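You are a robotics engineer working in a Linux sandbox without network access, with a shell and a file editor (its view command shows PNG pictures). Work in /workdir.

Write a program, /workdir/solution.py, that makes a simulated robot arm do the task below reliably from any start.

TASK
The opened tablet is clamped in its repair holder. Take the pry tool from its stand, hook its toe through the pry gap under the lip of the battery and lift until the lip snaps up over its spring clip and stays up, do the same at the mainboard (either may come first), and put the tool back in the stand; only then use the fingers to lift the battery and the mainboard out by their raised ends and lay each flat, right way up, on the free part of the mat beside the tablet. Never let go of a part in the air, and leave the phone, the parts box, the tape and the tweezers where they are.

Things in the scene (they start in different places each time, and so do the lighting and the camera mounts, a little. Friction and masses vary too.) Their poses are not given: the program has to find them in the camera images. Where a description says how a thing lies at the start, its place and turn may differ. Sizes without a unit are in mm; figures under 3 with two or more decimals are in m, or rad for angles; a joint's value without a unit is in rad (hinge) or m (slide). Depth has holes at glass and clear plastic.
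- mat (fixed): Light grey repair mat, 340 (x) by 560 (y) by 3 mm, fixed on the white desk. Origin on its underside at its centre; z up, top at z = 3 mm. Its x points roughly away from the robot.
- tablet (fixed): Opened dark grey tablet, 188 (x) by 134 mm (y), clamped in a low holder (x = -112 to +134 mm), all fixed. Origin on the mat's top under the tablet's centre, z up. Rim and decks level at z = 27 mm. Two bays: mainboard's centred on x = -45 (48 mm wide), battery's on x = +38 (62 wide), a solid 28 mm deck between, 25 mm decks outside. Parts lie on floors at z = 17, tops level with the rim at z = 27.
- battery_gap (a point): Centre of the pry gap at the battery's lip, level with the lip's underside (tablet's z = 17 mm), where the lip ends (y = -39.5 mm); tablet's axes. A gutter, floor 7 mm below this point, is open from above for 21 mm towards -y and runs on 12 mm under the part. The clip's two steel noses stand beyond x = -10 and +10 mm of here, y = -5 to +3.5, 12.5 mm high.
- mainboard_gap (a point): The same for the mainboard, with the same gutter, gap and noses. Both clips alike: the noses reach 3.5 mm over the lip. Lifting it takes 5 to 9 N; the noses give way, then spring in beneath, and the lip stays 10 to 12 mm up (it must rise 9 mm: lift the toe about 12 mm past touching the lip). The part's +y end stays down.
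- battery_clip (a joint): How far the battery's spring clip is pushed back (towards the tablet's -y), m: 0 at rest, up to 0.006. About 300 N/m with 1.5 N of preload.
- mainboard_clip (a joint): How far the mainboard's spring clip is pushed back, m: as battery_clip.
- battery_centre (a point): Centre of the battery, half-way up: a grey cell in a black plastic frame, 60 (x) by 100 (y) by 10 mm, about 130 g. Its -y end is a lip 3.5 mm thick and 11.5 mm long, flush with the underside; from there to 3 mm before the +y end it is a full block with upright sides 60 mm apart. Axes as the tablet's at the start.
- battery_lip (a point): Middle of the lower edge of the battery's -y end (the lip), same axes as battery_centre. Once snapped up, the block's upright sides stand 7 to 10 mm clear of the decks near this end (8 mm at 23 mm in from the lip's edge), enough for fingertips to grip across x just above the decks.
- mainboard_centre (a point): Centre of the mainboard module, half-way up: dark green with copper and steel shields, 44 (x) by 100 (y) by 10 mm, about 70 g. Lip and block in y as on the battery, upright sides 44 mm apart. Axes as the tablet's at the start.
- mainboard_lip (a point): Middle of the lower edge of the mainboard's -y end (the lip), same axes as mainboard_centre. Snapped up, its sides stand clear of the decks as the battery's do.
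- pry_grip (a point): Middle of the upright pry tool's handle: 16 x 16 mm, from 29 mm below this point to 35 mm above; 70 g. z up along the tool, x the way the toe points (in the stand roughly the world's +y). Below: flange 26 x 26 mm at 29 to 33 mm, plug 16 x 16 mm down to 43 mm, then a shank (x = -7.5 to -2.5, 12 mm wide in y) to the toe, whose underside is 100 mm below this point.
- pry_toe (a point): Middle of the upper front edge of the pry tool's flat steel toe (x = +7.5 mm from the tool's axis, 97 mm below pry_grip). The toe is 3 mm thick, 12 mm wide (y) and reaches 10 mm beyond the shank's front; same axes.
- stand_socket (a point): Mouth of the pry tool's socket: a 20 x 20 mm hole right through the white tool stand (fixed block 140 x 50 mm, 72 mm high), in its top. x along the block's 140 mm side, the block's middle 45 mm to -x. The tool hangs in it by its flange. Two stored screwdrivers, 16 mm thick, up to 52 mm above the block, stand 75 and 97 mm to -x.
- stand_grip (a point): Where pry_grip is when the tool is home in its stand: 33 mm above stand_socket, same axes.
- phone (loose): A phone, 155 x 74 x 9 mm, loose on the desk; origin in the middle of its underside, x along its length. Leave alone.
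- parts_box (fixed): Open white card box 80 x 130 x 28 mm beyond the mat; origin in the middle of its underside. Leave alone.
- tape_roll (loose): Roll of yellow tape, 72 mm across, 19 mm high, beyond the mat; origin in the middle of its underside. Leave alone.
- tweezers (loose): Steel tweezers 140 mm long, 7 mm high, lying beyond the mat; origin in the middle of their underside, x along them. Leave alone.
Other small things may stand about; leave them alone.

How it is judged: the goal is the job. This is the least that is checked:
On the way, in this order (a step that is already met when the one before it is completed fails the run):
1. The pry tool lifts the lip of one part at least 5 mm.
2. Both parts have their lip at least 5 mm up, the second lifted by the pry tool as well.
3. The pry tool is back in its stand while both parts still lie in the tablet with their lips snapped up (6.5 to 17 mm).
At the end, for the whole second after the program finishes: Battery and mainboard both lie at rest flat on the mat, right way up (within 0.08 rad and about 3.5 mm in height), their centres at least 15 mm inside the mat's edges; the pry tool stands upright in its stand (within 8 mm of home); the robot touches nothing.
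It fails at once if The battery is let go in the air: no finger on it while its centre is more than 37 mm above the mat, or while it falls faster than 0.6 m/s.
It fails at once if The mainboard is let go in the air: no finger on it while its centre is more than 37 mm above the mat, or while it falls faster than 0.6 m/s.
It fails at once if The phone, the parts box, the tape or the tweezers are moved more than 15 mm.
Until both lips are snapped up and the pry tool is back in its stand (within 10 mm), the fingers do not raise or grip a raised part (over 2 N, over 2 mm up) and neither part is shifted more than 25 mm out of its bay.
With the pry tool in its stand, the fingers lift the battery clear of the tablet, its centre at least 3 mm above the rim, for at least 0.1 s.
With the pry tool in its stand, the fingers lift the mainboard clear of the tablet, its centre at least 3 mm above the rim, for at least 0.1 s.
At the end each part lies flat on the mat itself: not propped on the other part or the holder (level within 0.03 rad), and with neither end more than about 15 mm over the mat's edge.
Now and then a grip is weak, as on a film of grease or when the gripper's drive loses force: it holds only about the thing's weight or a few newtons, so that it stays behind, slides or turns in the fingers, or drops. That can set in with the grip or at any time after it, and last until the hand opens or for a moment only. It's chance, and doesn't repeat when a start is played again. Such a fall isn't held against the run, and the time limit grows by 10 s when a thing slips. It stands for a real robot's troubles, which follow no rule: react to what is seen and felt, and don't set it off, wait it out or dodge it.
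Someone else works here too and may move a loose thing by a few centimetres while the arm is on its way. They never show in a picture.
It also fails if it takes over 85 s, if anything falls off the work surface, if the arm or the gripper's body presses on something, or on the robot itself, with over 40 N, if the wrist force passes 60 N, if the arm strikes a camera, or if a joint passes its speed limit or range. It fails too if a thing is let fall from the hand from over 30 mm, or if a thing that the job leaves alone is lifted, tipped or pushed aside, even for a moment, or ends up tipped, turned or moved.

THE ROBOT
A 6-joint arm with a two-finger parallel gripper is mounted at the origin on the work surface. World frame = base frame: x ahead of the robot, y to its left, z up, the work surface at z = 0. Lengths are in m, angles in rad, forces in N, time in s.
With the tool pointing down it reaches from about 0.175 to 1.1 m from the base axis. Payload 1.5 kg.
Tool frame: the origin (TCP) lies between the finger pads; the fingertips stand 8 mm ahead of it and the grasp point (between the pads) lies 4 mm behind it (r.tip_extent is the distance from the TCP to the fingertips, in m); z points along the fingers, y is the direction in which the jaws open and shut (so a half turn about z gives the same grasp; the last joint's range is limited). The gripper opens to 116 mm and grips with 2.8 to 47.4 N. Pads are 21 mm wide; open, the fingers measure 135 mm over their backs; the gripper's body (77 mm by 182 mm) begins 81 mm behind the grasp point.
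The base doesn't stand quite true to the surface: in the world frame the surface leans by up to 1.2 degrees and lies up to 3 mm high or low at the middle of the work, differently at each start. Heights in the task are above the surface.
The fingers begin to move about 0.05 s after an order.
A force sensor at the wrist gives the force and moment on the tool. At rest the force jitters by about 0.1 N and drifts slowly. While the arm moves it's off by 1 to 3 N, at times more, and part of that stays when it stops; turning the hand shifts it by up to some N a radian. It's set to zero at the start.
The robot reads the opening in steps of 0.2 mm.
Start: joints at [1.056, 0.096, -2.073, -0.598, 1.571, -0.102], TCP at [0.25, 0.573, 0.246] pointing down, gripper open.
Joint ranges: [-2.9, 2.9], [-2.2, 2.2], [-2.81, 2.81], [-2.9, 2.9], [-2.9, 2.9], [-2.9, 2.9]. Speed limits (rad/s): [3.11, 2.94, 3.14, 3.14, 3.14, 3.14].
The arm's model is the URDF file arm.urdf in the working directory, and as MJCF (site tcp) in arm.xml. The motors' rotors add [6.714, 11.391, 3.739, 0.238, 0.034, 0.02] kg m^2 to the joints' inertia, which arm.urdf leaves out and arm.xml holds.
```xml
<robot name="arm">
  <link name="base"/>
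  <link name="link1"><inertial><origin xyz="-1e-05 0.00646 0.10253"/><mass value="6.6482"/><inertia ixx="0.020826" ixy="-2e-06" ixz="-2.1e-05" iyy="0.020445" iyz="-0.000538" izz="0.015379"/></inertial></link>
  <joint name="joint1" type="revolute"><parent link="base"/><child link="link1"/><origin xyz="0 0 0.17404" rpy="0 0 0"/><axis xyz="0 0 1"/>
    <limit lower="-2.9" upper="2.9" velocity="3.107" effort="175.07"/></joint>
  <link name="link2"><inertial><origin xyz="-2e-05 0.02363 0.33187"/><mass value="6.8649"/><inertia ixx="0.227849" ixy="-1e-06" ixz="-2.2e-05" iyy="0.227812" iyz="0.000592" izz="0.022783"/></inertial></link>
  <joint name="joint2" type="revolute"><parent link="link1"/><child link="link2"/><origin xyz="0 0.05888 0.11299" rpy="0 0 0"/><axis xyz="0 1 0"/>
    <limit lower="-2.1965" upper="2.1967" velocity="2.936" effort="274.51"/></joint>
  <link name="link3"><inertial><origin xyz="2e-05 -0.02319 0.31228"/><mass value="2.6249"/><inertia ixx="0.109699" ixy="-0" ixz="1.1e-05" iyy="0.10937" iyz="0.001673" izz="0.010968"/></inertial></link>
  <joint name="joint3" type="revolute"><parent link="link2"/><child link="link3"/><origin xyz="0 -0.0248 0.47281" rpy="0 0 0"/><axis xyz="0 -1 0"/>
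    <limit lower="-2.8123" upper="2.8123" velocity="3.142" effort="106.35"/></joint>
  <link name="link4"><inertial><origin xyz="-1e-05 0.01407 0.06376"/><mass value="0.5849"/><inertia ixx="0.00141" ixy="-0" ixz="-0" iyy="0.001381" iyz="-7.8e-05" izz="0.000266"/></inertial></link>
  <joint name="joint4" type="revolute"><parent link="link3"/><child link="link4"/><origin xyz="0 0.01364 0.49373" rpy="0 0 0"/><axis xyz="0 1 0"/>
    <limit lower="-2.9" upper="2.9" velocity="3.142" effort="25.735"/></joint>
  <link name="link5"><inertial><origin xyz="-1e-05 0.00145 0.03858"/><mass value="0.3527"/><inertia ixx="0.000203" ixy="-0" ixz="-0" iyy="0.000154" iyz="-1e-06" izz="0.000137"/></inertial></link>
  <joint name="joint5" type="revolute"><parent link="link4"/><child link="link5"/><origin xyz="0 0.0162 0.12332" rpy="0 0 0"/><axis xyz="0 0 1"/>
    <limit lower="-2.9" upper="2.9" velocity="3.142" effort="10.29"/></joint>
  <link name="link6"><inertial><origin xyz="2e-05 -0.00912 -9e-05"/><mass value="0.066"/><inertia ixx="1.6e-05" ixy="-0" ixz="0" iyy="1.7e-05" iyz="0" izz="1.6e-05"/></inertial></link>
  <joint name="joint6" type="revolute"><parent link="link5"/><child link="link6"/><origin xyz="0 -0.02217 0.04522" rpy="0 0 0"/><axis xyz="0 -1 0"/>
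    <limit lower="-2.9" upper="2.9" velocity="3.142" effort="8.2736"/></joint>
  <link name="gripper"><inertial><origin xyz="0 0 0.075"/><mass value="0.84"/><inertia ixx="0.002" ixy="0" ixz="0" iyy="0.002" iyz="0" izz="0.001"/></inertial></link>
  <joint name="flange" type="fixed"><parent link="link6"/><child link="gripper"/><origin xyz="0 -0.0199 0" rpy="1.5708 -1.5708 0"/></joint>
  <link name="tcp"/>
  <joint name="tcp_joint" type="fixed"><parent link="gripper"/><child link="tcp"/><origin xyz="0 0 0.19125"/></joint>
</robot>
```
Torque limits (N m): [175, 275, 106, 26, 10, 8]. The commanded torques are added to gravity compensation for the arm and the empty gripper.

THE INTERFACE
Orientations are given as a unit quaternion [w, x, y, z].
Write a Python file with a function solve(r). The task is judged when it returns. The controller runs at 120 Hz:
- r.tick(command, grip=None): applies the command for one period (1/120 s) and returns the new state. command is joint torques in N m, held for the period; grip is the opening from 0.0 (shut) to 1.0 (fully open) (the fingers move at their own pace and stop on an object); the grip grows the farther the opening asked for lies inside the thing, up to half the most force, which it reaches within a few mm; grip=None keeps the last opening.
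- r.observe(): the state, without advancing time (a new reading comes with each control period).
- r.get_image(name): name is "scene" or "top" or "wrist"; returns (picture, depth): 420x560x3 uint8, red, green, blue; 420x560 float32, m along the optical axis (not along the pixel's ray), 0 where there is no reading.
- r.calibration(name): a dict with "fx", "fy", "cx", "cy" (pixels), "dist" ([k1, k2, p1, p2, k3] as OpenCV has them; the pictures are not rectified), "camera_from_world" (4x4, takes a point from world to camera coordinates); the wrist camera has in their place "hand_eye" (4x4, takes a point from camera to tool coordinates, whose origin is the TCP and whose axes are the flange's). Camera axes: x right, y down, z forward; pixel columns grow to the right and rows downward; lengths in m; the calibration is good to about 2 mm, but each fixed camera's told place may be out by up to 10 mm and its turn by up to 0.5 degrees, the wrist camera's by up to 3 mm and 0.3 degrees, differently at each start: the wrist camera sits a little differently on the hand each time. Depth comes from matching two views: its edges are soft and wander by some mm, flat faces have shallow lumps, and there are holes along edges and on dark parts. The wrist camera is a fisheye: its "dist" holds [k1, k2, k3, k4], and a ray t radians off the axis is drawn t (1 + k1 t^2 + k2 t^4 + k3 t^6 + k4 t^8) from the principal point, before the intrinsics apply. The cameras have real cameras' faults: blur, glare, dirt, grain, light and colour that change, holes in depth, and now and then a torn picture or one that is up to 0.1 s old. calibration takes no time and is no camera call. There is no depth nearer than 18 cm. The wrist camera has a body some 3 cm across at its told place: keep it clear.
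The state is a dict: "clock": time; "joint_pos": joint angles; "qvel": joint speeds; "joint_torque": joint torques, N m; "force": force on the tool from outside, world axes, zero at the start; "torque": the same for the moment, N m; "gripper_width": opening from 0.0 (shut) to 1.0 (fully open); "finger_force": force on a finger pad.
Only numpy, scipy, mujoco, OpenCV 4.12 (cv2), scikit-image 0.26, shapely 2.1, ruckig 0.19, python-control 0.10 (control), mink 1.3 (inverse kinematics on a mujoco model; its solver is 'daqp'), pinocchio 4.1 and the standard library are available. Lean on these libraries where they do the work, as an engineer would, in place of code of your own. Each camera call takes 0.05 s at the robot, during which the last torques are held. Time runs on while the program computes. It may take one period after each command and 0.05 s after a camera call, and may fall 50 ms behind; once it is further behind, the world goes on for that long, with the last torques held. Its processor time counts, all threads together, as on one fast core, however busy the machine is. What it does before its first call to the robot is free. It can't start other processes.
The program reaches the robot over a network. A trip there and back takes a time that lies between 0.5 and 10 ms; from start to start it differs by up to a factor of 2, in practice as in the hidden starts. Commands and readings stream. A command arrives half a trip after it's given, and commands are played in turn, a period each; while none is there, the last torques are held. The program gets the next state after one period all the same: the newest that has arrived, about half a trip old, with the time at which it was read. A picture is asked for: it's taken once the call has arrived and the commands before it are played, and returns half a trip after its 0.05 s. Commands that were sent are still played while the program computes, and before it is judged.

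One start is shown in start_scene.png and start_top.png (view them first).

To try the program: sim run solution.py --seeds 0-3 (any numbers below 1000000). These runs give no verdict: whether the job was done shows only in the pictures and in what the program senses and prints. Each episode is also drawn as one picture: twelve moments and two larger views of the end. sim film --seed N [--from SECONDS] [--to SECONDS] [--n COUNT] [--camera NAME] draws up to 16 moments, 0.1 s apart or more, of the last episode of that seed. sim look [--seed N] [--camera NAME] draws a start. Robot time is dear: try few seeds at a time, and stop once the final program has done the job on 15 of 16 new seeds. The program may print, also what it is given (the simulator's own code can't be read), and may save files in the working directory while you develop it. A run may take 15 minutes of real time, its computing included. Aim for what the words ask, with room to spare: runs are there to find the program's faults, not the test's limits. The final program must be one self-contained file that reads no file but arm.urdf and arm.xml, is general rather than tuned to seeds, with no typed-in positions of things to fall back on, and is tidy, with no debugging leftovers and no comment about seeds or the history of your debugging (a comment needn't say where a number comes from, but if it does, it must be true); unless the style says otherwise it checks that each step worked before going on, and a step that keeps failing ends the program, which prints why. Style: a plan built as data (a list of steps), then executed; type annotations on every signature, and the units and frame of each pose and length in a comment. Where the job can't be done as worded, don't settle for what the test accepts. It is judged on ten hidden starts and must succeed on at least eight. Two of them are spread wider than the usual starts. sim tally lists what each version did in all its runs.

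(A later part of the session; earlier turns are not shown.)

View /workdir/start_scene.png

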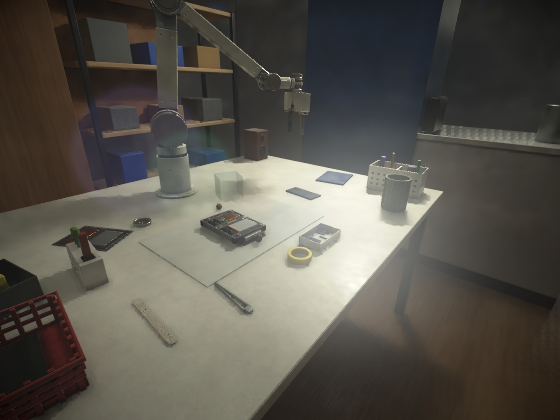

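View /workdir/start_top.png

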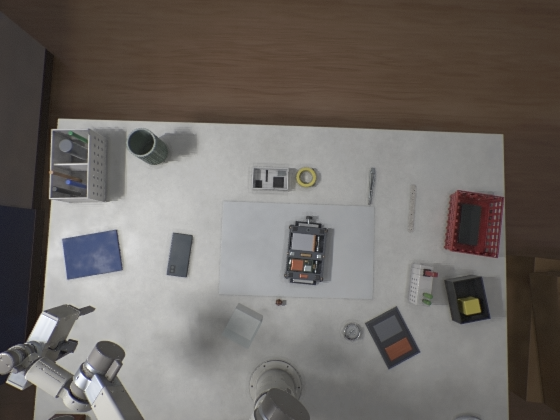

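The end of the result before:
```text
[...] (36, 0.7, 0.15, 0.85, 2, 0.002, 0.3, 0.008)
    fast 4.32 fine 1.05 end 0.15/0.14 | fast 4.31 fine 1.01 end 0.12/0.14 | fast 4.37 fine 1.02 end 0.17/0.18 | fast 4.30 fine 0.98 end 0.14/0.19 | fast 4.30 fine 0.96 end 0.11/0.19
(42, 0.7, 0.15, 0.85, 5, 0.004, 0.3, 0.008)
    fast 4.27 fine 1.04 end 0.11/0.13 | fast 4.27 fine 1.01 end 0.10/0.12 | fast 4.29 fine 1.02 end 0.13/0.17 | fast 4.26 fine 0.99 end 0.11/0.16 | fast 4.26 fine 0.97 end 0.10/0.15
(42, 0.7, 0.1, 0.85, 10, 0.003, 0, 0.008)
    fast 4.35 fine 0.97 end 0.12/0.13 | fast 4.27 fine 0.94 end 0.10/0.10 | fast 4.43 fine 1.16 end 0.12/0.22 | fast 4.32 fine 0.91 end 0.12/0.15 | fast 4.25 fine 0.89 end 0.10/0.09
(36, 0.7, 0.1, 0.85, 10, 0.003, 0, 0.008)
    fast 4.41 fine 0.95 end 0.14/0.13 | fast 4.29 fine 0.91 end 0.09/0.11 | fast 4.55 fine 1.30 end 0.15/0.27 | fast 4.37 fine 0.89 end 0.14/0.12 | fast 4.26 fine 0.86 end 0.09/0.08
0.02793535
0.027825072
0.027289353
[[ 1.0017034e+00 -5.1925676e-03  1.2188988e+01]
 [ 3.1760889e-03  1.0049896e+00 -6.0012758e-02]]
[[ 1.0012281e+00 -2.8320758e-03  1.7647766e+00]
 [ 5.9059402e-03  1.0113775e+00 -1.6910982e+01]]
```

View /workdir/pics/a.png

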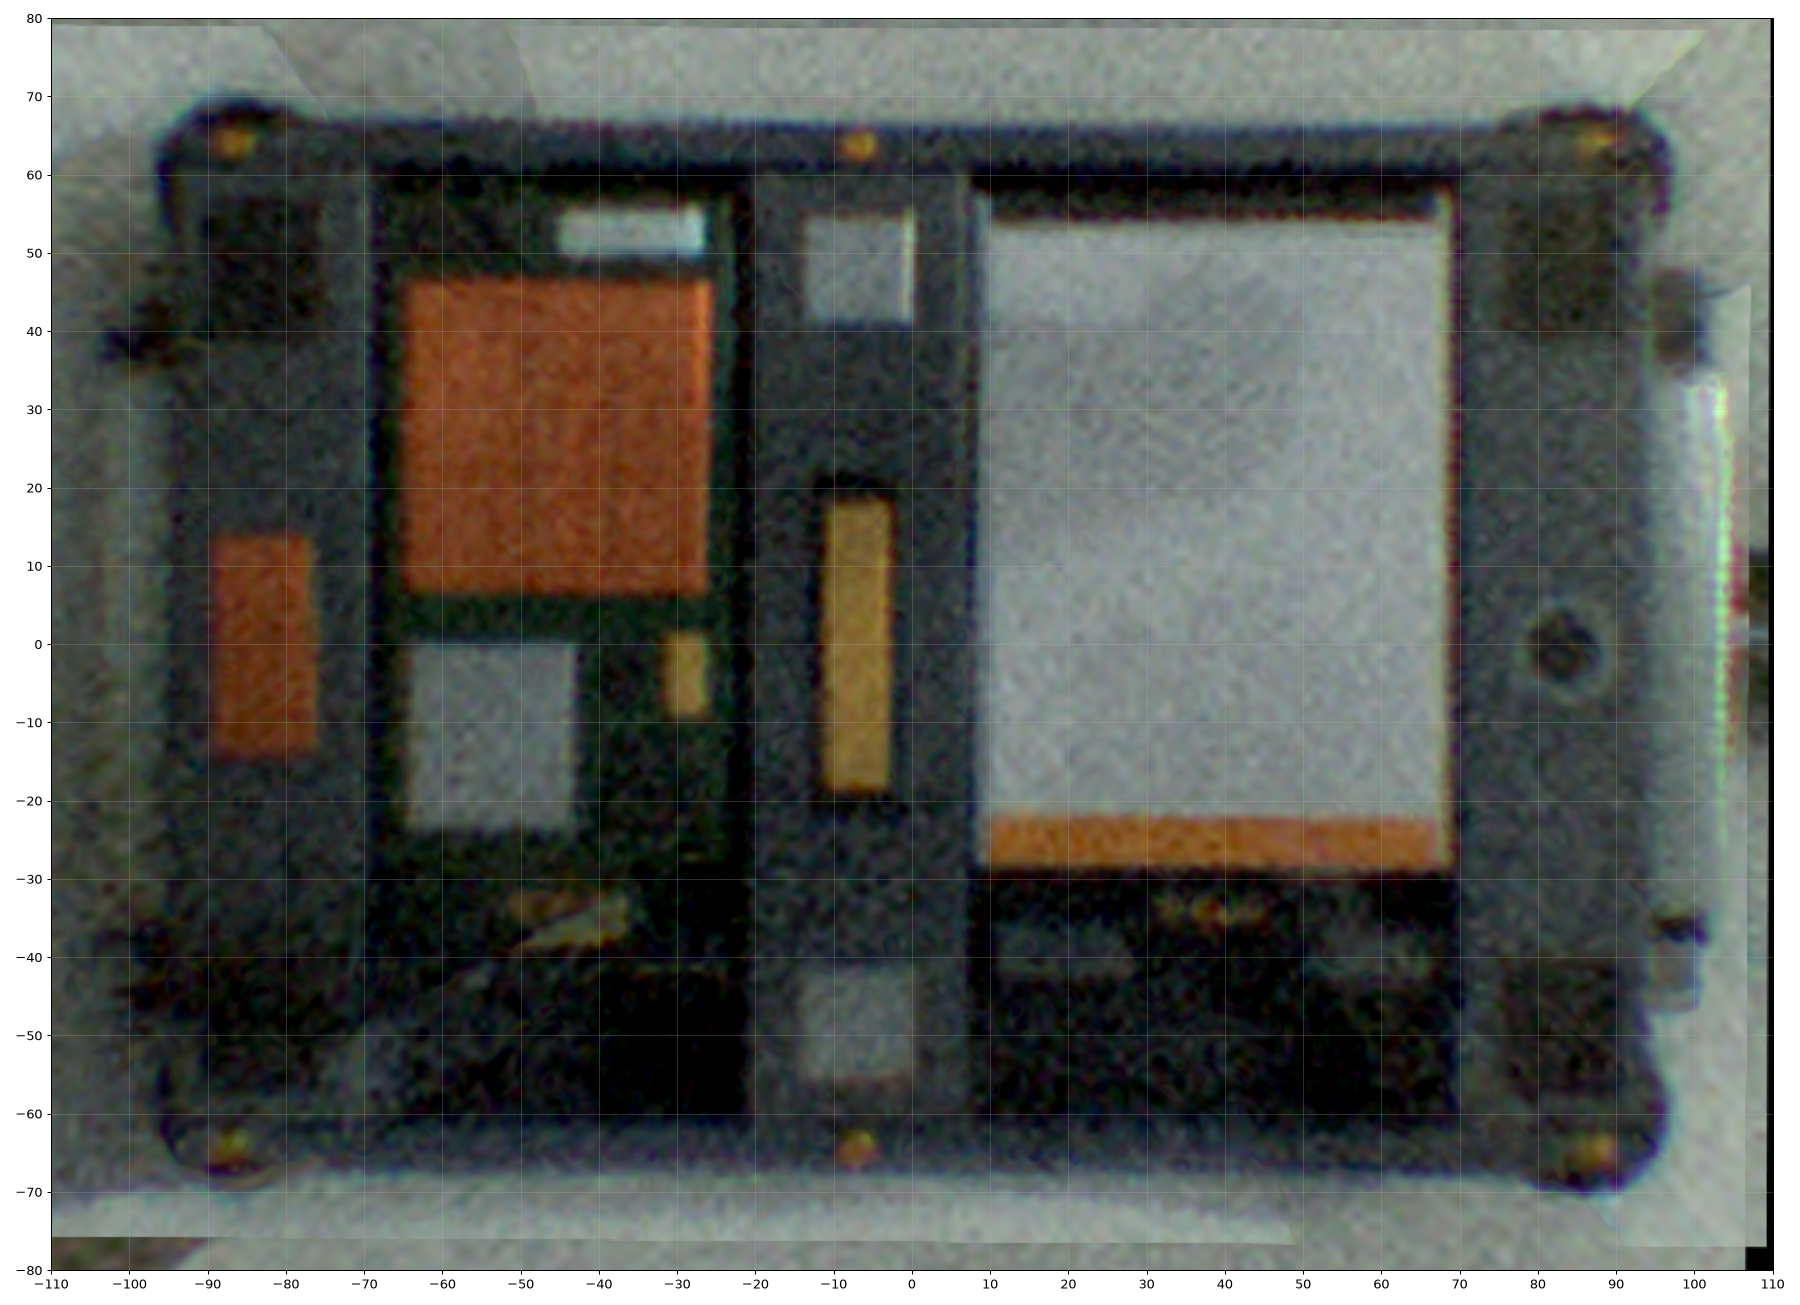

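```bash
cd /workdir; cat > solution.py <<'E'
"""Pry the battery and the mainboard of a clamped tablet loose and lay them on the mat.

Conventions: lengths in m, angles in rad, forces in N, times in s, unless a comment says mm.
A Pose is a 4x4 matrix that takes points from a thing's own frame to the world (the robot's
base frame), unless its comment names other frames. "Hand" is the gripper's TCP frame.
"""
from __future__ import annotations

from collections import deque
from dataclasses import dataclass, field
from functools import partial
from typing import Any, Callable, Sequence

import cv2
import mujoco
import numpy as np
import ruckig
from scipy.spatial.transform import Rotation

Array = np.ndarray
Pose = np.ndarray
# A painted rectangle: x0, x1, y0, y1 (mm, the thing's frame), then one value per channel.
Patch = tuple[float, ...]

cv2.setNumThreads(1)


class StepFailed(Exception):
    """A step's check did not pass; the message says why."""


def require(condition: bool, complaint: str) -> None:
    if not condition:
        raise StepFailed(complaint)


# ------------------------------------------------------------------------------------ poses

def pose(x: float = 0, y: float = 0, z: float = 0,
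         yaw: float = 0, pitch: float = 0, roll: float = 0) -> Pose:
    """Shift (m), then turn (rad) about z, the new y and the new x."""
    result = np.eye(4)
    result[:3, :3] = Rotation.from_euler("ZYX", [yaw, pitch, roll]).as_matrix()
    result[:3, 3] = x, y, z
    return result


def coordinates(frame: Pose) -> Array:
    """The arguments from which pose() would build this frame."""
    return np.r_[frame[:3, 3], Rotation.from_matrix(frame[:3, :3]).as_euler("ZYX")]


def seen_from(frame: Pose, other: Pose) -> Pose:
    """`other` in the coordinates of `frame`."""
    return np.linalg.inv(frame) @ other


def transform(frame: Pose, points: Array) -> Array:
    return points @ frame[:3, :3].T + frame[:3, 3]


def tilt(frame: Pose) -> float:
    """Angle (rad) between a frame's z and its parent's."""
    return float(np.arccos(np.clip(frame[2, 2], -1, 1)))


def laid_on(plane: Pose, thing: Pose) -> Pose:
    """The frame in a plane (its z = 0) that lies under a thing and has its heading."""
    x, y, _, yaw = coordinates(seen_from(plane, thing))[:4]
    return plane @ pose(x, y, 0, yaw)


DOWN = pose(roll=np.pi)  # a hand pointing down, in an upright frame at its TCP

# --------------------------------------------------------------------------------- the robot

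PERIOD = 1 / 120
FULL_OPENING = 0.116
FINGERTIP = 0.008      # along the hand's z, from the TCP
JOINT_RANGE = np.array([2.9, 2.19, 2.81, 2.9, 2.9, 2.9]) - 0.05
JOINT_SPEED = 2.4      # rad/s
DRY_FRICTION = np.array([9.7, 14.7, 7.4, 1.7, 0.62, 0.49])       # N m
VISCOUS_FRICTION = np.array([8.0, 13.0, 6.0, 0.56, 0.4, 0.33])   # N m s/rad
BANDWIDTH = 34.0       # rad/s
LATENCY = 0.008        # from a reading to the torque it causes
CRASH_FORCE = 22.0


@dataclass(frozen=True)
class Pace:
    speed: float         # m/s, of the TCP
    acceleration: float  # m/s^2


FAST, CARRY, NEAR = Pace(0.6, 1.8), Pace(0.3, 0.8), Pace(0.06, 0.4)
PROBE, TOUCH = Pace(0.03, 0.3), Pace(0.012, 0.15)


class Arm:
    """Straight hand motions by computed torque, with friction feed-forward and force guards."""

    def __init__(self, robot: Any) -> None:
        self.model = mujoco.MjModel.from_xml_path("arm.xml")
        self.model.opt.gravity[:] = 0  # the robot compensates gravity itself
        self.data = mujoco.MjData(self.model)
        self.robot = robot
        self.state = robot.observe()
        self.goal = np.array(self.state["joint_pos"])  # reference joint angles
        self.goal_speed = np.zeros(6)
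        self.bias = np.zeros(6)                        # integral action, N m
        self.friction = 0.85 * DRY_FRICTION            # adapted while moving, N m
        self.opening = FULL_OPENING                    # ordered jaw gap
        self.forces = deque([np.zeros(3)], maxlen=12)  # latest wrist forces, world axes

    def forward(self, joints: Array) -> Pose:
        self.data.qpos[:] = joints
        mujoco.mj_kinematics(self.model, self.data)
        hand = np.eye(4)
        hand[:3, :3] = self.data.site_xmat[0].reshape(3, 3)
        hand[:3, 3] = self.data.site_xpos[0]
        return hand

    def inverse(self, hand: Pose, near: Array) -> Array:
        joints, jacobian = near.copy(), np.zeros((6, 6))
        for _ in range(20):
            now = self.forward(joints)
            turn = Rotation.from_matrix(hand[:3, :3] @ now[:3, :3].T).as_rotvec()
            error = np.r_[hand[:3, 3] - now[:3, 3], turn]
            if np.abs(error).max() < 1e-9:
                require((np.abs(joints) < JOINT_RANGE).all(), "a joint would leave its range")
                return joints
            mujoco.mj_comPos(self.model, self.data)
            mujoco.mj_jacSite(self.model, self.data, jacobian[:3], jacobian[3:], 0)
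            joints += np.clip(np.linalg.solve(jacobian, error), -0.4, 0.4)
        raise StepFailed("a pose is out of reach")

    @property
    def hand(self) -> Pose:
        return self.forward(self.state["joint_pos"])

    @property
    def gap(self) -> float:
        return self.state["gripper_width"] * FULL_OPENING

    def force(self, readings: int = 3) -> Array:
        return np.mean(list(self.forces)[-readings:], axis=0)

    def send(self, torque: Array) -> None:
        self.state = self.robot.tick(torque, self.opening / FULL_OPENING)
        self.forces.append(np.array(self.state["force"]))

    def track(self, joints: Array) -> None:
        """Run one control period that ends at these joint angles."""
        speed = (joints - self.goal) / PERIOD
        acceleration = np.clip((speed - self.goal_speed) / PERIOD, -25, 25)
        speed_error = (speed + self.goal_speed) / 2 - self.state["qvel"]
        error = self.goal - self.state["joint_pos"] + LATENCY * speed_error
        self.data.qpos[:], self.data.qvel[:] = self.goal, speed
        mujoco.mj_forward(self.model, self.data)
        feedback = BANDWIDTH ** 2 * error + 1.1 * BANDWIDTH * speed_error
        torque, drift = np.zeros(6), np.zeros(6)
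        mujoco.mj_mulM(self.model, self.data, torque, acceleration + feedback)
        mujoco.mj_mulM(self.model, self.data, drift, 0.12 * BANDWIDTH ** 3 * PERIOD * error)
        self.bias = np.clip(self.bias + drift, -0.6 * DRY_FRICTION, 0.6 * DRY_FRICTION)
        self.friction = np.clip(self.friction + 0.3 * drift * np.tanh(speed / 0.01),
                                0.5 * DRY_FRICTION, 1.5 * DRY_FRICTION)
        friction = self.friction * np.tanh((speed + 4 * error) / 0.003) + VISCOUS_FRICTION * speed
        self.goal, self.goal_speed = joints, speed
        self.send(torque + self.data.qfrc_bias + friction + self.bias)

    def hold(self, duration: float) -> None:
        for _ in range(round(duration / PERIOD)):
            self.track(self.goal)

    def rest(self) -> None:
        """Leave the arm to its joints' friction, so that it stands still between commands."""
        self.bias[:] = 0
        self.send(np.zeros(6))

    def move(self, target: Pose, pace: Pace, push: float | None = None,
             until: Callable[[], bool] | None = None) -> bool:
        """Move the hand straight to the target. Stop early and return True if the way is
        resisted with more than `push` newtons or `until` comes true."""
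        start = coordinates(self.forward(self.goal) @ DOWN)
        span = coordinates(target @ DOWN) - start

        def joints_at(share: float, near: Array) -> Array:
            return self.inverse(pose(*(start + share * span)) @ DOWN, near)

        samples = [self.goal]
        for share in np.linspace(1 / 8, 1, 8):
            samples.append(joints_at(share, samples[-1]))
        sweep = max(8 * np.abs(np.diff(samples, axis=0)).max(), 1e-6)
        length = max(np.linalg.norm(span[:3]), 1e-6)
        order = ruckig.InputParameter(1)
        order.target_position = [1.0]
        order.max_velocity = [min(pace.speed / length, JOINT_SPEED / sweep, 20)]
        order.max_acceleration = [min(pace.acceleration / length, 4 * pace.acceleration / sweep, 200)]
        order.max_jerk = [12 * order.max_acceleration[0]]
        generator, output = ruckig.Ruckig(1, PERIOD), ruckig.OutputParameter(1)
        if push is not None:
            self.hold(0.1)
        tare, stopped, crashed = self.force(8), False, False
        while True:
            result = generator.update(order, output)
            output.pass_to_input(order)
            self.track(joints_at(output.new_position[0], self.goal))
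            if result != ruckig.Result.Working:
                break
            load = self.force() - tare
            crashed |= np.linalg.norm(load) > CRASH_FORCE
            resisted = push is not None and -load @ span[:3] / length > push
            if not stopped and (crashed or resisted or (until is not None and until())):
                stopped = True
                if pace.speed <= NEAR.speed:
                    self.goal, self.goal_speed = np.array(self.state["joint_pos"]), np.zeros(6)
                    self.bias[:] = 0
                    break
                order.control_interface = ruckig.ControlInterface.Velocity
                order.max_acceleration = [3 * order.max_acceleration[0]]
                order.max_jerk = [6 * order.max_jerk[0]]
        require(not crashed, "the hand ran into something")
        return stopped

    def shift(self, frame: Pose, offset: Sequence[float], pace: Pace, push: float | None = None,
              until: Callable[[], bool] | None = None) -> bool:
        """Move by an offset given in the axes of `frame`."""
        target = self.forward(self.goal)
        target[:3, 3] += frame[:3, :3] @ np.asarray(offset, float)
        return self.move(target, pace, push, until)

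    def travel(self, target: Pose, height: float, pace: Pace = FAST) -> None:
        """Go to the target, crossing with the TCP at this world height or above."""
        here = self.forward(self.goal)
        for corner in (here, target):
            if corner[2, 3] < height - 0.002:
                self.move(pose(z=height - corner[2, 3]) @ corner, pace)
        self.move(target, pace)

    def set_jaws(self, opening: float) -> None:
        """Order a jaw gap and wait until the fingers stand still."""
        self.opening = opening
        self.hold(0.12)
        for _ in range(30):
            before = self.gap
            self.hold(0.07)
            if abs(self.gap - before) < 0.0003:
                return


# ------------------------------------------------------------------------------------ vision

class Camera:
    """A camera's lens model and mount."""

    def __init__(self, arm: Arm, name: str) -> None:
        told = arm.robot.calibration(name)
        self.arm, self.name, self.fisheye = arm, name, "hand_eye" in told
        self.matrix = np.array([[told["fx"], 0, told["cx"]], [0, told["fy"], told["cy"]], [0, 0, 1]])
        self.distortion = np.array(told["dist"], float)
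        # Camera to hand for the wrist camera, camera to world for a fixed one.
        self.mount = (np.array(told["hand_eye"]) if self.fisheye
                      else np.linalg.inv(told["camera_from_world"]))
        pixels = np.dstack(np.meshgrid(np.arange(560.0), np.arange(420.0))).reshape(-1, 1, 2)
        undistort = cv2.fisheye.undistortPoints if self.fisheye else cv2.undistortPoints
        slopes = undistort(pixels, self.matrix, self.distortion).reshape(420, 560, 2)
        self.rays = np.dstack([slopes, np.ones((420, 560))])
        self.usable = np.linalg.norm(slopes, axis=2) < 1.8

    def project(self, points: Array) -> Array:
        """Pixels of points in the camera's frame."""
        flat = np.ascontiguousarray(points.reshape(-1, 1, 3))
        if self.fisheye:
            pixels = cv2.fisheye.distortPoints(flat[..., :2] / flat[..., 2:], self.matrix, self.distortion)
        else:
            pixels = cv2.projectPoints(flat, np.zeros(3), np.zeros(3), self.matrix, self.distortion)[0]
        return pixels.reshape(*points.shape[:-1], 2).astype(np.float32)

    def look(self) -> View:
        """The median of three pictures, which drops grain and a torn or stale frame."""
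        self.arm.hold(0.2)
        frames = []
        for _ in range(3):
            self.arm.rest()
            frames.append(self.arm.robot.get_image(self.name))
        self.arm.rest()
        colour, depth = (np.maximum(np.minimum(a, b), np.minimum(np.maximum(a, b), c))
                         for a, b, c in zip(*frames))
        where = self.arm.hand @ self.mount if self.fisheye else self.mount
        depth = np.where((depth > 0) & self.usable, depth, np.nan)
        return View(self, where, colour.astype(np.float32), transform(where, self.rays * depth[..., None]))


@dataclass
class View:
    camera: Camera
    where: Pose    # the camera
    colour: Array
    points: Array  # per pixel, world frame; NaN without depth

    def rectify(self, plane: Pose, half: Sequence[float], cell: float) -> tuple[Array, Array]:
        """Colour, and height above the plane, as seen through each cell of a grid in the plane.
        The grid reaches `half` from the origin; columns run along x and rows along y."""
        x, y = grid(half, cell)
        pixels = self.camera.project(transform(seen_from(self.where, plane), np.dstack([x, y, 0 * x])))
        heights = ((self.points - plane[:3, 3]) @ plane[:3, 2]).astype(np.float32)
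        return (cv2.remap(self.colour, pixels, None, cv2.INTER_LINEAR),
                cv2.remap(heights, pixels, None, cv2.INTER_NEAREST, borderValue=np.nan))

    def fit_plane(self, guess: Pose, box: Sequence[float], band: float) -> Pose:
        """The guess, moved onto the flat face that lies within `band` of it over the box
        (x0, x1, y0, y1 in the guess's frame)."""
        x, y, z = transform(np.linalg.inv(guess), self.points.reshape(-1, 3)).T
        inside = (x > box[0]) & (x < box[1]) & (y > box[2]) & (y < box[3]) & (np.abs(z) < band)
        require(inside.sum() > 80, "too little depth on a face")
        basis, z = np.c_[x[inside], y[inside], np.ones(inside.sum())], z[inside]
        kept = np.ones(len(z), bool)
        for _ in range(5):
            fit = np.linalg.lstsq(basis[kept], z[kept], rcond=None)[0]
            misfit = np.abs(z - basis @ fit)
            kept = misfit < 3 * np.median(misfit)
        return guess @ pose(z=fit[2], pitch=-np.arctan(fit[0]), roll=np.arctan(fit[1]))


def grid(half: Sequence[float], cell: float) -> list[Array]:
    return np.meshgrid(*(cell * np.arange(-round(h / cell), round(h / cell) + 1) for h in half))


def paint(patches: Sequence[Patch], background: Sequence[float], half: Sequence[float],
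          cell: float) -> Array:
    x, y = (1000 * axis[..., None] for axis in grid(half, cell))
    image = np.ones_like(x) * background
    for x0, x1, y0, y1, *values in patches:
        cover = (np.clip(np.minimum(x[:1] - x0, x1 - x[:1]) / (1000 * cell) + 0.5, 0, 1)
                 * np.clip(np.minimum(y[:, :1] - y0, y1 - y[:, :1]) / (1000 * cell) + 0.5, 0, 1))
        image += cover * (values - image)
    return image.astype(np.float32)


def detail(image: Array, scale: float = 4.0) -> Array:
    """Band-pass filter that keeps edges and drops shading and grain; scale in cells."""
    return cv2.GaussianBlur(image, (0, 0), 0.9) - cv2.GaussianBlur(image, (0, 0), scale)


def tones(colour: Array) -> Array:
    """Brightness and warmth (red over blue), evened out for the exposure."""
    root = np.sqrt(colour / np.percentile(colour, 90))
    return np.dstack([root.mean(axis=2), root[..., 0] - root[..., 2]]).astype(np.float32)


def vertex(before: float, peak: float, after: float) -> float:
    """Where the parabola through three samples peaks, in sample steps from the middle one."""
    return 0.5 * (before - after) / min(before - 2 * peak + after, -1e-9)


def match(image: Array, template: Array, cell: float, turns: Array) -> tuple[Pose, float]:
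    """Best place and turn of a square template in an image: its pose in the image's frame,
    and the normalised correlation there."""
    size, found = len(template), []
    for turn in turns:
        spin = cv2.getRotationMatrix2D(((size - 1) / 2,) * 2, -np.degrees(turn), 1)
        turned = cv2.warpAffine(template, spin, (size, size), flags=cv2.INTER_CUBIC)
        scores = cv2.matchTemplate(image, turned, cv2.TM_CCORR_NORMED)
        _, best, _, (column, row) = cv2.minMaxLoc(scores[1:-1, 1:-1])
        across, along = scores[row + 1, column:column + 3], scores[row:row + 3, column + 1]
        dx, dy = np.clip([vertex(*across), vertex(*along)], -1, 1)
        best += 0.25 * (dx * (across[2] - across[0]) + dy * (along[2] - along[0]))
        found.append((best, (column + 1 + dx - (scores.shape[1] - 1) / 2) * cell,
                      (row + 1 + dy - (scores.shape[0] - 1) / 2) * cell, turn))
    table = np.array(found)
    index = int(table[:, 0].argmax())
    score, x, y, turn = table[index]
    if 0 < index < len(turns) - 1:
        turn += vertex(*table[index - 1:index + 2, 0]) * (turns[1] - turns[0])
    return pose(x, y, 0, turn), float(score)


def fan(reach: float, step: float) -> Array:
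    """Turns (rad) from -reach to +reach, both arguments in degrees."""
    return np.radians(np.arange(-reach, reach + step / 2, step))


# -------------------------------------------------------------------------------- the things

MAT_HALF = np.array([0.170, 0.280])
MAT_THICKNESS = 0.003
# Tablet frame.
RIM_Z, GUTTER_Z, LIP_Z, LIP_Y = 0.027, 0.010, 0.017, -0.0395
GUTTER_MIDDLE_Y = LIP_Y - 0.0105
HOLDER_BOX = (-0.112, 0.134, -0.070, 0.070)  # x0, x1, y0, y1
# A part's frame has the tablet's axes and lies in the middle of the part's top face.
PART_LENGTH, PART_THICKNESS = 0.100, 0.010
PART_GRIP_Y = -0.020
# The stand's frame lies in the mouth of the socket; the tool's at its grip point, x along the toe.
STAND_HEIGHT, STAND_MIDDLE_X = 0.072, -0.045
TOOL_HOME = pose(z=0.033, yaw=np.pi / 2)  # tool in the stand's frame
HANDLE_TOP, HANDLE_WIDTH, TOE_DEPTH, TOE_THICKNESS = 0.035, 0.016, 0.100, 0.003
HAND_ON_TOOL = pose(z=-0.006, yaw=-np.pi / 2) @ DOWN  # hand in the tool's frame, jaws along the toe
CLEAR_HEIGHT = 0.19  # world height of the TCP at which the empty hand clears everything


@dataclass(frozen=True)
class Part:
    name: str
    bay_x: float  # tablet frame
    width: float
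    marks: tuple[Patch, ...]  # brightness and warmth of its top face


BATTERY = Part("battery", 0.038, 0.060, (
    (-30, 30, -50, 50, 0.45, 0), (-29.5, 29.5, -32.5, 43.5, 1.0, 0),
    (-29.5, 29.5, -38.5, -32.5, 0.82, 0.3)))
MAINBOARD = Part("mainboard", -0.045, 0.044, (
    (-22, 22, -50, 50, 0.5, 0), (-19.5, 19.5, -4, 36, 0.75, 0.3), (-19, 2, -34, -10, 0.88, 0),
    (13.5, 19, -19.5, -9, 0.82, 0.22), (0, 18.5, 39, 45.5, 0.95, 0)))
PARTS = (BATTERY, MAINBOARD)
TABLET_MARKS: tuple[Patch, ...] = (
    (-94, 94, -67, 67, 0.64, 0), (-69, -21, -61, 61, 0.45, 0), (7, 69, -61, 61, 0.45, 0),
    (-89.5, -76.5, -14, 14, 0.7, 0.28), (-11.5, -2.5, -19, 19, 0.85, 0.25),
    (-14, 0, 41, 55, 0.88, 0), (-14, 0, -55, -41, 0.88, 0),
    *((x0 + 1000 * part.bay_x, x1 + 1000 * part.bay_x, y0 + 10.5, y1 + 10.5, *values)
      for part in PARTS for x0, x1, y0, y1, *values in part.marks))
# Channel: +1 where something stands about as high as the stand, -1 on the desk around it.
STAND_OUTLINE: tuple[Patch, ...] = ((-95, 95, -50, 50, -0.6), (-70, 70, -25, 25, 1))


def match_marks(view: View, guess: Pose, marks: Sequence[Patch], surround: float, radius: float,
                reach: Sequence[float], cell: float, turns: Array) -> tuple[Pose, float]:
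    """Find a marked face of this radius in the plane of the guess, up to `reach` (x, y) off."""
    colour, _ = view.rectify(guess, np.add(reach, radius), cell)
    template = detail(paint(marks, (surround, 0), (radius, radius), cell))
    offset, score = match(detail(tones(colour)), template, cell, turns)
    return guess @ offset, score


def match_stand(view: View, guess: Pose, reach: Sequence[float], cell: float,
                turns: Array) -> tuple[Pose, float]:
    """Find the middle of the stand's top in the plane of the guess, up to `reach` (x, y) off."""
    _, height = view.rectify(guess, np.add(reach, 0.11), cell)
    image = ((height > -0.02) & (height < 0.075)) - 0.6 * (height <= -0.02) - 0.6 * (height >= 0.075)
    template = cv2.GaussianBlur(paint(STAND_OUTLINE, (0,), (0.11, 0.11), cell), (0, 0), 1)
    offset, score = match(image.astype(np.float32), template, cell, turns)
    return guess @ offset, score


def match_mat(view: View, tablet: Pose) -> tuple[Pose, float]:
    """Find the mat around the tablet by its faint outline."""
    cell, plane = 0.003, laid_on(tablet, pose(*tablet[:3, 3]))
    colour, _ = view.rectify(plane, (0.44, 0.53), cell)
    grey = np.log(colour.mean(axis=2) + 10)
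    x, y = grid((0.33, 0.33), cell)
    edges, outline = [], []
    for across, along, axis in ((x, y, 0), (y, x, 1)):
        slope = cv2.Sobel(cv2.blur(grey, (1, 7) if axis == 0 else (7, 1)), -1, 1 - axis, axis)
        strength = np.tanh(np.abs(slope) / (5 * np.median(np.abs(slope))))
        edges.append(strength - cv2.GaussianBlur(strength, (0, 0), 5))
        outline.append(np.exp(-0.5 * ((np.abs(across) - MAT_HALF[axis]) / cell) ** 2)
                       * (np.abs(along) < MAT_HALF[1 - axis]))
    offset, score = match(np.dstack(edges), np.dstack(outline).astype(np.float32), cell, fan(15, 1))
    return plane @ offset, score


# ----------------------------------------------------------------------------------- the job

@dataclass
class Job:
    """The robot and what it has found out so far."""
    arm: Arm
    top: Camera
    wrist: Camera
    overview: View | None = None
    desk: Pose | None = None
    mat: Pose | None = None     # middle of its top face
    tablet: Pose | None = None
    stand: Pose | None = None
    grasp: Pose = field(default_factory=HAND_ON_TOOL.copy)  # hand in the tool's frame
    parts: dict[str, Pose] = field(default_factory=dict)    # where each part was last known

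    def hand_to_view(self, spot: Pose, height: float, yaw: float) -> Pose:
        """Hand pose that puts the wrist camera straight over a spot, the TCP `height` above it."""
        return spot @ pose(z=height, yaw=yaw) @ DOWN @ pose(*-self.wrist.mount[:2, 3])

    def hand_for_toe(self, x: float, y: float, z: float) -> Pose:
        """Hand pose that puts the tool's axis at (x, y) and its toe's underside at z, in the
        tablet's frame, with the toe pointing along +y."""
        return self.tablet @ pose(x, y, z + TOE_DEPTH, np.pi / 2) @ self.grasp

    def toe(self) -> Array:
        """The toe's underside on the tool's axis, in the tablet's frame."""
        tool = self.arm.hand @ np.linalg.inv(self.grasp)
        return seen_from(self.tablet, tool @ pose(z=-TOE_DEPTH))[:3, 3]


def survey(job: Job) -> None:
    """Find the desk, the tablet and the mat roughly, from above."""
    view = job.overview = job.top.look()
    job.desk = view.fit_plane(pose(0.5), (-0.35, 0.3, -0.6, 0.6), 0.04)
    rim, score = match_marks(view, job.desk @ pose(0.05, 0, MAT_THICKNESS + RIM_Z), TABLET_MARKS,
                             1.0, 0.126, (0.33, 0.4), 0.0035, fan(48, 4))
    print("tablet top", score, coordinates(rim))
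    require(score > 0.4, "the tablet is not in the top picture")
    job.tablet = rim @ pose(z=-RIM_Z)
    job.mat, score = match_mat(view, job.tablet)
    print("mat", score, coordinates(seen_from(job.tablet, job.mat)))
    require(score > 0.04, "the mat's outline is not in the top picture")


def measure_tablet(job: Job) -> None:
    """Measure the tablet from two sides. The wrist camera's mounting error turns with the hand:
    it cancels in the mean, and half the difference corrects the mount."""
    rough, found = job.tablet, []
    for yaw in (np.pi / 2, -np.pi / 2):
        hand = job.hand_to_view(job.tablet, 0.075, yaw)
        job.arm.travel(hand, 0 if found else CLEAR_HEIGHT)
        view = job.wrist.look()
        rim = view.fit_plane(job.tablet, (-0.16, 0.16, -0.2, 0.2), 0.018) @ pose(z=RIM_Z)
        rim, _ = match_marks(view, rim, TABLET_MARKS, 1.0, 0.126, (0.03, 0.03), 0.002, fan(6, 2))
        rim, score = match_marks(view, rim, TABLET_MARKS, 1.0, 0.126, (0.004, 0.004), 0.001, fan(1.5, 0.5))
        print("tablet", score, coordinates(rim))
        require(score > 0.4, "the wrist camera does not recognise the tablet")
        found.append(rim)
        job.tablet = laid_on(job.tablet, rim)
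    half = coordinates(seen_from(found[1], found[0])) / 2
    print("half", half)
    require(np.linalg.norm(half[:3]) < 0.008 and abs(half[3]) < 0.01, "two views of the tablet disagree")
    rim = found[1] @ pose(*half)
    job.wrist.mount[:3, 3] += job.arm.hand[:3, :3].T @ (rim - found[1])[:3, 3]
    job.tablet = rim @ pose(z=-RIM_Z)
    job.mat = job.tablet @ seen_from(rough, job.mat) if False else laid_on(job.tablet, job.mat)
    for part in PARTS:
        job.parts[part.name] = rim @ pose(part.bay_x, LIP_Y + PART_LENGTH / 2)


def measure_stand(job: Job) -> None:
    """Find the stand from above, then measure it and the tool's handle from close by."""
    plane = job.desk @ pose(z=STAND_HEIGHT)
    rough, score = max((match_stand(view, plane, (0.33, 0.68), 0.005, fan(54, 6))
                        for view in (job.overview, job.top.look())), key=lambda result: result[1])
    print("stand top", score, coordinates(rough))
    require(score > 0.45, "the stand is not in the top picture")
    stand = laid_on(job.tablet, rough) @ pose(-STAND_MIDDLE_X)
    stand[2, 3] = rough[2, 3]
    for _ in range(3):
        job.arm.travel(job.hand_to_view(stand, 0.105, 0), CLEAR_HEIGHT if _ == 0 else 0)
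        view = job.wrist.look()
        face = view.fit_plane(stand, (-0.065, 0.02, -0.022, 0.022), 0.02)
        stand = stand @ pose(z=seen_from(stand, face @ pose(-0.02))[2, 3])
        middle, score = match_stand(view, stand @ pose(STAND_MIDDLE_X), (0.03, 0.03), 0.0015, fan(8, 1))
        require(score > 0.45, "the wrist camera does not recognise the stand")
        stand = middle @ pose(-STAND_MIDDLE_X)
        top_z = TOOL_HOME[2, 3] + HANDLE_TOP
        colour, _ = view.rectify(stand @ pose(z=top_z), (0.024, 0.024), 0.0005)
        redness = (colour[..., 0] - colour[..., 1]) / colour.mean()
        square = paint([(-8, 8, -8, 8, 1)], (0,), (0.014, 0.014), 0.0005)
        handle, fit = match(redness - np.median(redness), cv2.GaussianBlur(square, (0, 0), 2), 0.0005, np.zeros(1))
        print("stand", score, coordinates(stand), fit, handle[:2, 3])
        require(fit > 0.7, "the pry tool is not in its stand")
        stand = stand @ handle
        if np.linalg.norm(seen_from(stand, view.where)[:2, 3]) < 0.004:
            job.stand = stand
            return
    raise StepFailed("the measurements of the stand do not settle")


def take_tool(job: Job) -> None:
    arm, job.grasp = job.arm, HAND_ON_TOOL.copy()
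    home = job.stand @ TOOL_HOME
    arm.opening = 0.045
    arm.move(home @ pose(z=0.06) @ job.grasp, FAST)
    arm.set_jaws(0.045)
    require(not arm.move(home @ job.grasp, NEAR, push=8), "the fingers hit the tool")
    arm.set_jaws(0.004)
    print("gap", arm.gap, arm.state["finger_force"])
    require(abs(arm.gap - HANDLE_WIDTH) < 0.003, "the fingers missed the handle")
    arm.move(home @ pose(z=0.02) @ job.grasp, NEAR)
    arm.move(home @ pose(z=0.12) @ job.grasp, CARRY)
    job.wrist.look()
    require(abs(arm.gap - HANDLE_WIDTH) < 0.003, "the tool stayed behind")


def pry(part: Part, job: Job) -> None:
    arm, tablet = job.arm, job.tablet
    above = job.hand_for_toe(part.bay_x, GUTTER_MIDDLE_Y, 0.05)
    if np.linalg.norm((above - arm.hand)[:2, 3]) > 0.12:
        arm.travel(above, arm.hand[2, 3], CARRY)
    else:
        arm.move(above, CARRY)
    job.wrist.look()
    arm.move(job.hand_for_toe(part.bay_x, GUTTER_MIDDLE_Y, GUTTER_Z + 0.006), PROBE, push=4) or \
        arm.move(job.hand_for_toe(part.bay_x, GUTTER_MIDDLE_Y, GUTTER_Z - 0.005), TOUCH, push=3)
    floor = job.toe()[2]
    print("floor", job.toe())
    require(abs(floor - GUTTER_Z) < 0.004, "the toe did not reach the gutter's floor")
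    arm.move(job.hand_for_toe(part.bay_x, GUTTER_MIDDLE_Y, floor + 0.002), PROBE)
    blocked = arm.move(job.hand_for_toe(part.bay_x, LIP_Y + 0.0005, floor + 0.002), PROBE, push=4)
    print("in", blocked, job.toe())
    touch = floor + LIP_Z - GUTTER_Z - TOE_THICKNESS
    arm.move(job.hand_for_toe(part.bay_x, LIP_Y + 0.0005, touch + 0.012), Pace(0.015, 0.2), push=18)
    arm.hold(0.1)
    arm.shift(tablet, (0, 0, -0.006), PROBE, push=4)
    arm.shift(tablet, (0, -0.011, 0), PROBE, push=6)
    arm.move(above, NEAR, push=8)
    view = job.wrist.look()
    face = view.fit_plane(job.parts[part.name], (-part.width / 2 + 0.005, part.width / 2 - 0.005, -0.033, 0.042), 0.018)
    print("raised", coordinates(seen_from(tablet, face)))
    job.parts[part.name] = face


def stow_tool(job: Job) -> None:
    arm, home = job.arm, job.stand @ TOOL_HOME
    above = home @ pose(z=0.12) @ job.grasp
    arm.travel(above, above[2, 3], CARRY)
    arm.move(home @ pose(z=0.085) @ job.grasp, CARRY)
    job.wrist.look()
    arm.move(home @ pose(z=0.016) @ job.grasp, NEAR, push=5) or arm.move(home @ pose(z=-0.005) @ job.grasp, TOUCH, push=3)
    off = seen_from(home @ job.grasp, arm.hand)[:3, 3]
    print("stow", off)
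    require(abs(off[2]) < 0.004, "the tool did not go into its socket")
    arm.set_jaws(0.045)
    arm.move(home @ pose(z=0.085) @ job.grasp, FAST)
    job.wrist.look()


def lay_out(part: Part, job: Job) -> None:
    arm, tablet = job.arm, job.tablet
    lying = job.parts[part.name]
    spot = laid_on(tablet, lying @ pose(y=PART_GRIP_Y))
    side = 1 if seen_from(tablet, job.mat)[1, 3] > 0 else -1
    arm.opening = part.width + 0.014
    far = np.linalg.norm((spot - arm.hand)[:2, 3]) > 0.25
    arm.travel(spot @ pose(z=0.08, yaw=np.pi / 2) @ DOWN, CLEAR_HEIGHT if far else 0.08)
    job.wrist.look()
    arm.move(spot @ pose(z=RIM_Z + FINGERTIP + 0.018, yaw=np.pi / 2) @ DOWN, CARRY)
    arm.move(spot @ pose(z=RIM_Z + FINGERTIP + 0.005, yaw=np.pi / 2) @ DOWN, PROBE, push=4)
    arm.move(spot @ pose(z=RIM_Z + FINGERTIP - 0.006, yaw=np.pi / 2) @ DOWN, TOUCH, push=3)
    print("deck", seen_from(tablet, arm.hand)[2, 3] - FINGERTIP)
    arm.shift(tablet, (0, 0, 0.001), PROBE)
    arm.set_jaws(part.width - 0.012)
    print("gap", arm.gap, arm.state["finger_force"])
    grasp = seen_from(lying, arm.hand)
    arm.shift(tablet, (0, 0, 0.028), NEAR, push=12)
    job.wrist.look()
    goal = tablet @ pose(1.4 * part.bay_x, side * 0.16, PART_THICKNESS)
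    arm.move(goal @ pose(z=0.048) @ grasp, CARRY)
    arm.move(goal @ pose(z=0.008) @ grasp, NEAR, push=6)
    arm.move(goal @ pose(z=-0.008) @ grasp, TOUCH, push=4)
    print("down", seen_from(goal @ grasp, arm.hand)[:3, 3], arm.gap)
    arm.set_jaws(part.width + 0.014)
    arm.shift(tablet, (0, 0, 0.07), CARRY)
    job.wrist.look()


def solve(r: Any) -> None:
    arm = Arm(r)
    job = Job(arm, Camera(arm, "top"), Camera(arm, "wrist"))
    for step in (survey, measure_tablet, measure_stand, take_tool, partial(pry, BATTERY), partial(pry, MAINBOARD),
                 stow_tool, partial(lay_out, BATTERY), partial(lay_out, MAINBOARD)):
        print(arm.state["clock"], step)
        step(job)
E
cat > dev/rec.py <<'E'

# ---- development recorder
import pickle, traceback, sys, time
np.set_printoptions(precision=4, suppress=True, linewidth=160)
_solve=solve; _LOG={'ticks':[],'views':[]}
_look=Camera.look
def _rlook(self):
    v=_look(self); d=seen_from(v.where,np.eye(4)); z=(v.points@d[2,:3]+d[2,3]).astype(np.float32)
    _LOG['views'].append(dict(name=self.name,t=self.arm.state['clock'],where=v.where,hand=self.arm.hand,colour=v.colour.astype(np.uint8),depth=z,by=sys._getframe(1).f_code.co_name,gap=self.arm.gap)); _LOG['job']=sys._getframe(1).f_locals.get('job',_LOG.get('job')); return v
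Camera.look=_rlook
_send=Arm.send
def _rsend(self,t):
    _send(self,t); s=self.state; _LOG['ticks'].append(np.r_[s['clock'],s['joint_pos'],self.goal,t,s['force'],s['torque'],self.gap,s['finger_force'],s['qvel'],self.friction])
Arm.send=_rsend
def solve(r):
    try: _solve(r)
    except Exception: traceback.print_exc(file=sys.stdout)
    j=_LOG.pop('job'); _LOG['cal']={n:r.calibration(n) for n in ('top','wrist')}; _LOG['ticks']=np.array(_LOG['ticks'])
    _LOG['job']={k:v for k,v in vars(j).items() if k not in('arm','top','wrist','overview') and isinstance(v,(np.ndarray,dict))}; _LOG['mount']=j.wrist.mount
    name='%05d'%(abs(_LOG['cal']['top']['camera_from_world'][0,3])*1e7%1e5); print('LOG',name,j.arm.friction)
    pickle.dump(_LOG,open('/workdir/data/r%s.pkl'%name,'wb'))
E
cat > dev/off.py <<'E'
import sys,pickle,time; sys.path.insert(0,'/workdir')
import os; os.chdir('/workdir')
from solution import *
np.set_printoptions(precision=4, suppress=True, linewidth=160)
import matplotlib; matplotlib.use('Agg'); import matplotlib.pyplot as plt
class FakeR:
    def __init__(s,cal): s.cal=cal
    def calibration(s,n): return s.cal[n]
    def observe(s): return {'joint_pos':np.zeros(6)}
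def mkview(cam,where,colour,z): return View(cam,where,colour.astype(np.float32),transform(where,cam.rays*z[...,None]))
def load(name):
    L=pickle.load(open(f'data/r{name}.pkl','rb')); a=Arm(FakeR(L['cal'])); cams={n:Camera(a,n) for n in('top','wrist')}; cams['wrist'].mount=L['mount']
    for v in L['views']: v['view']=mkview(cams[v['name']],v['where'],v['colour'],v['depth'])
    L['arm']=a; L['cams']=cams; return L
E
cat > dev/t1.py <<'E'
from off import *
for k in range(2):
    d=pickle.load(open(f'data/p0_{k}.pkl','rb')); a=Arm(FakeR({n:d[n][0] for n in('top','wrist')})); t=time.time(); top=Camera(a,'top'); w=Camera(a,'wrist'); print(time.time()-t)
    rgb,z=d['top'][1][0]; v=mkview(top,top.mount,rgb,np.where(z>0,z,np.nan)); top.look=lambda:v
    j=Job(a,top,w); t=time.time(); survey(j); print(time.time()-t); t=time.time(); r,s=match_stand(v,j.desk@pose(z=.072),(.33,.68),.005,fan(54,6)); print(coordinates(r),s,time.time()-t)
E
python dev/t1.py
```

```text
0.08736729621887207
tablet top 0.7242825627326965 [ 0.4707  0.1     0.0339 -0.0323  0.0203  0.007 ]
mat 0.2634928226470947 [-0.0175  0.0233  0.      0.0293  0.      0.    ]
0.9341957569122314
[ 0.4289 -0.4605  0.0725  0.223   0.0179  0.0119] 0.6549876928329468 0.05346560478210449
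0.06358647346496582
tablet top 0.6586287021636963 [ 0.6532 -0.0345  0.043   0.0648  0.0001  0.0118]
mat 0.2813235819339752 [-0.0161 -0.0401  0.     -0.1287  0.      0.    ]
0.9528608322143555
[ 0.394   0.4645  0.0911  0.3929 -0.0037  0.0111] 0.6184038519859314 0.0859842300415039
```

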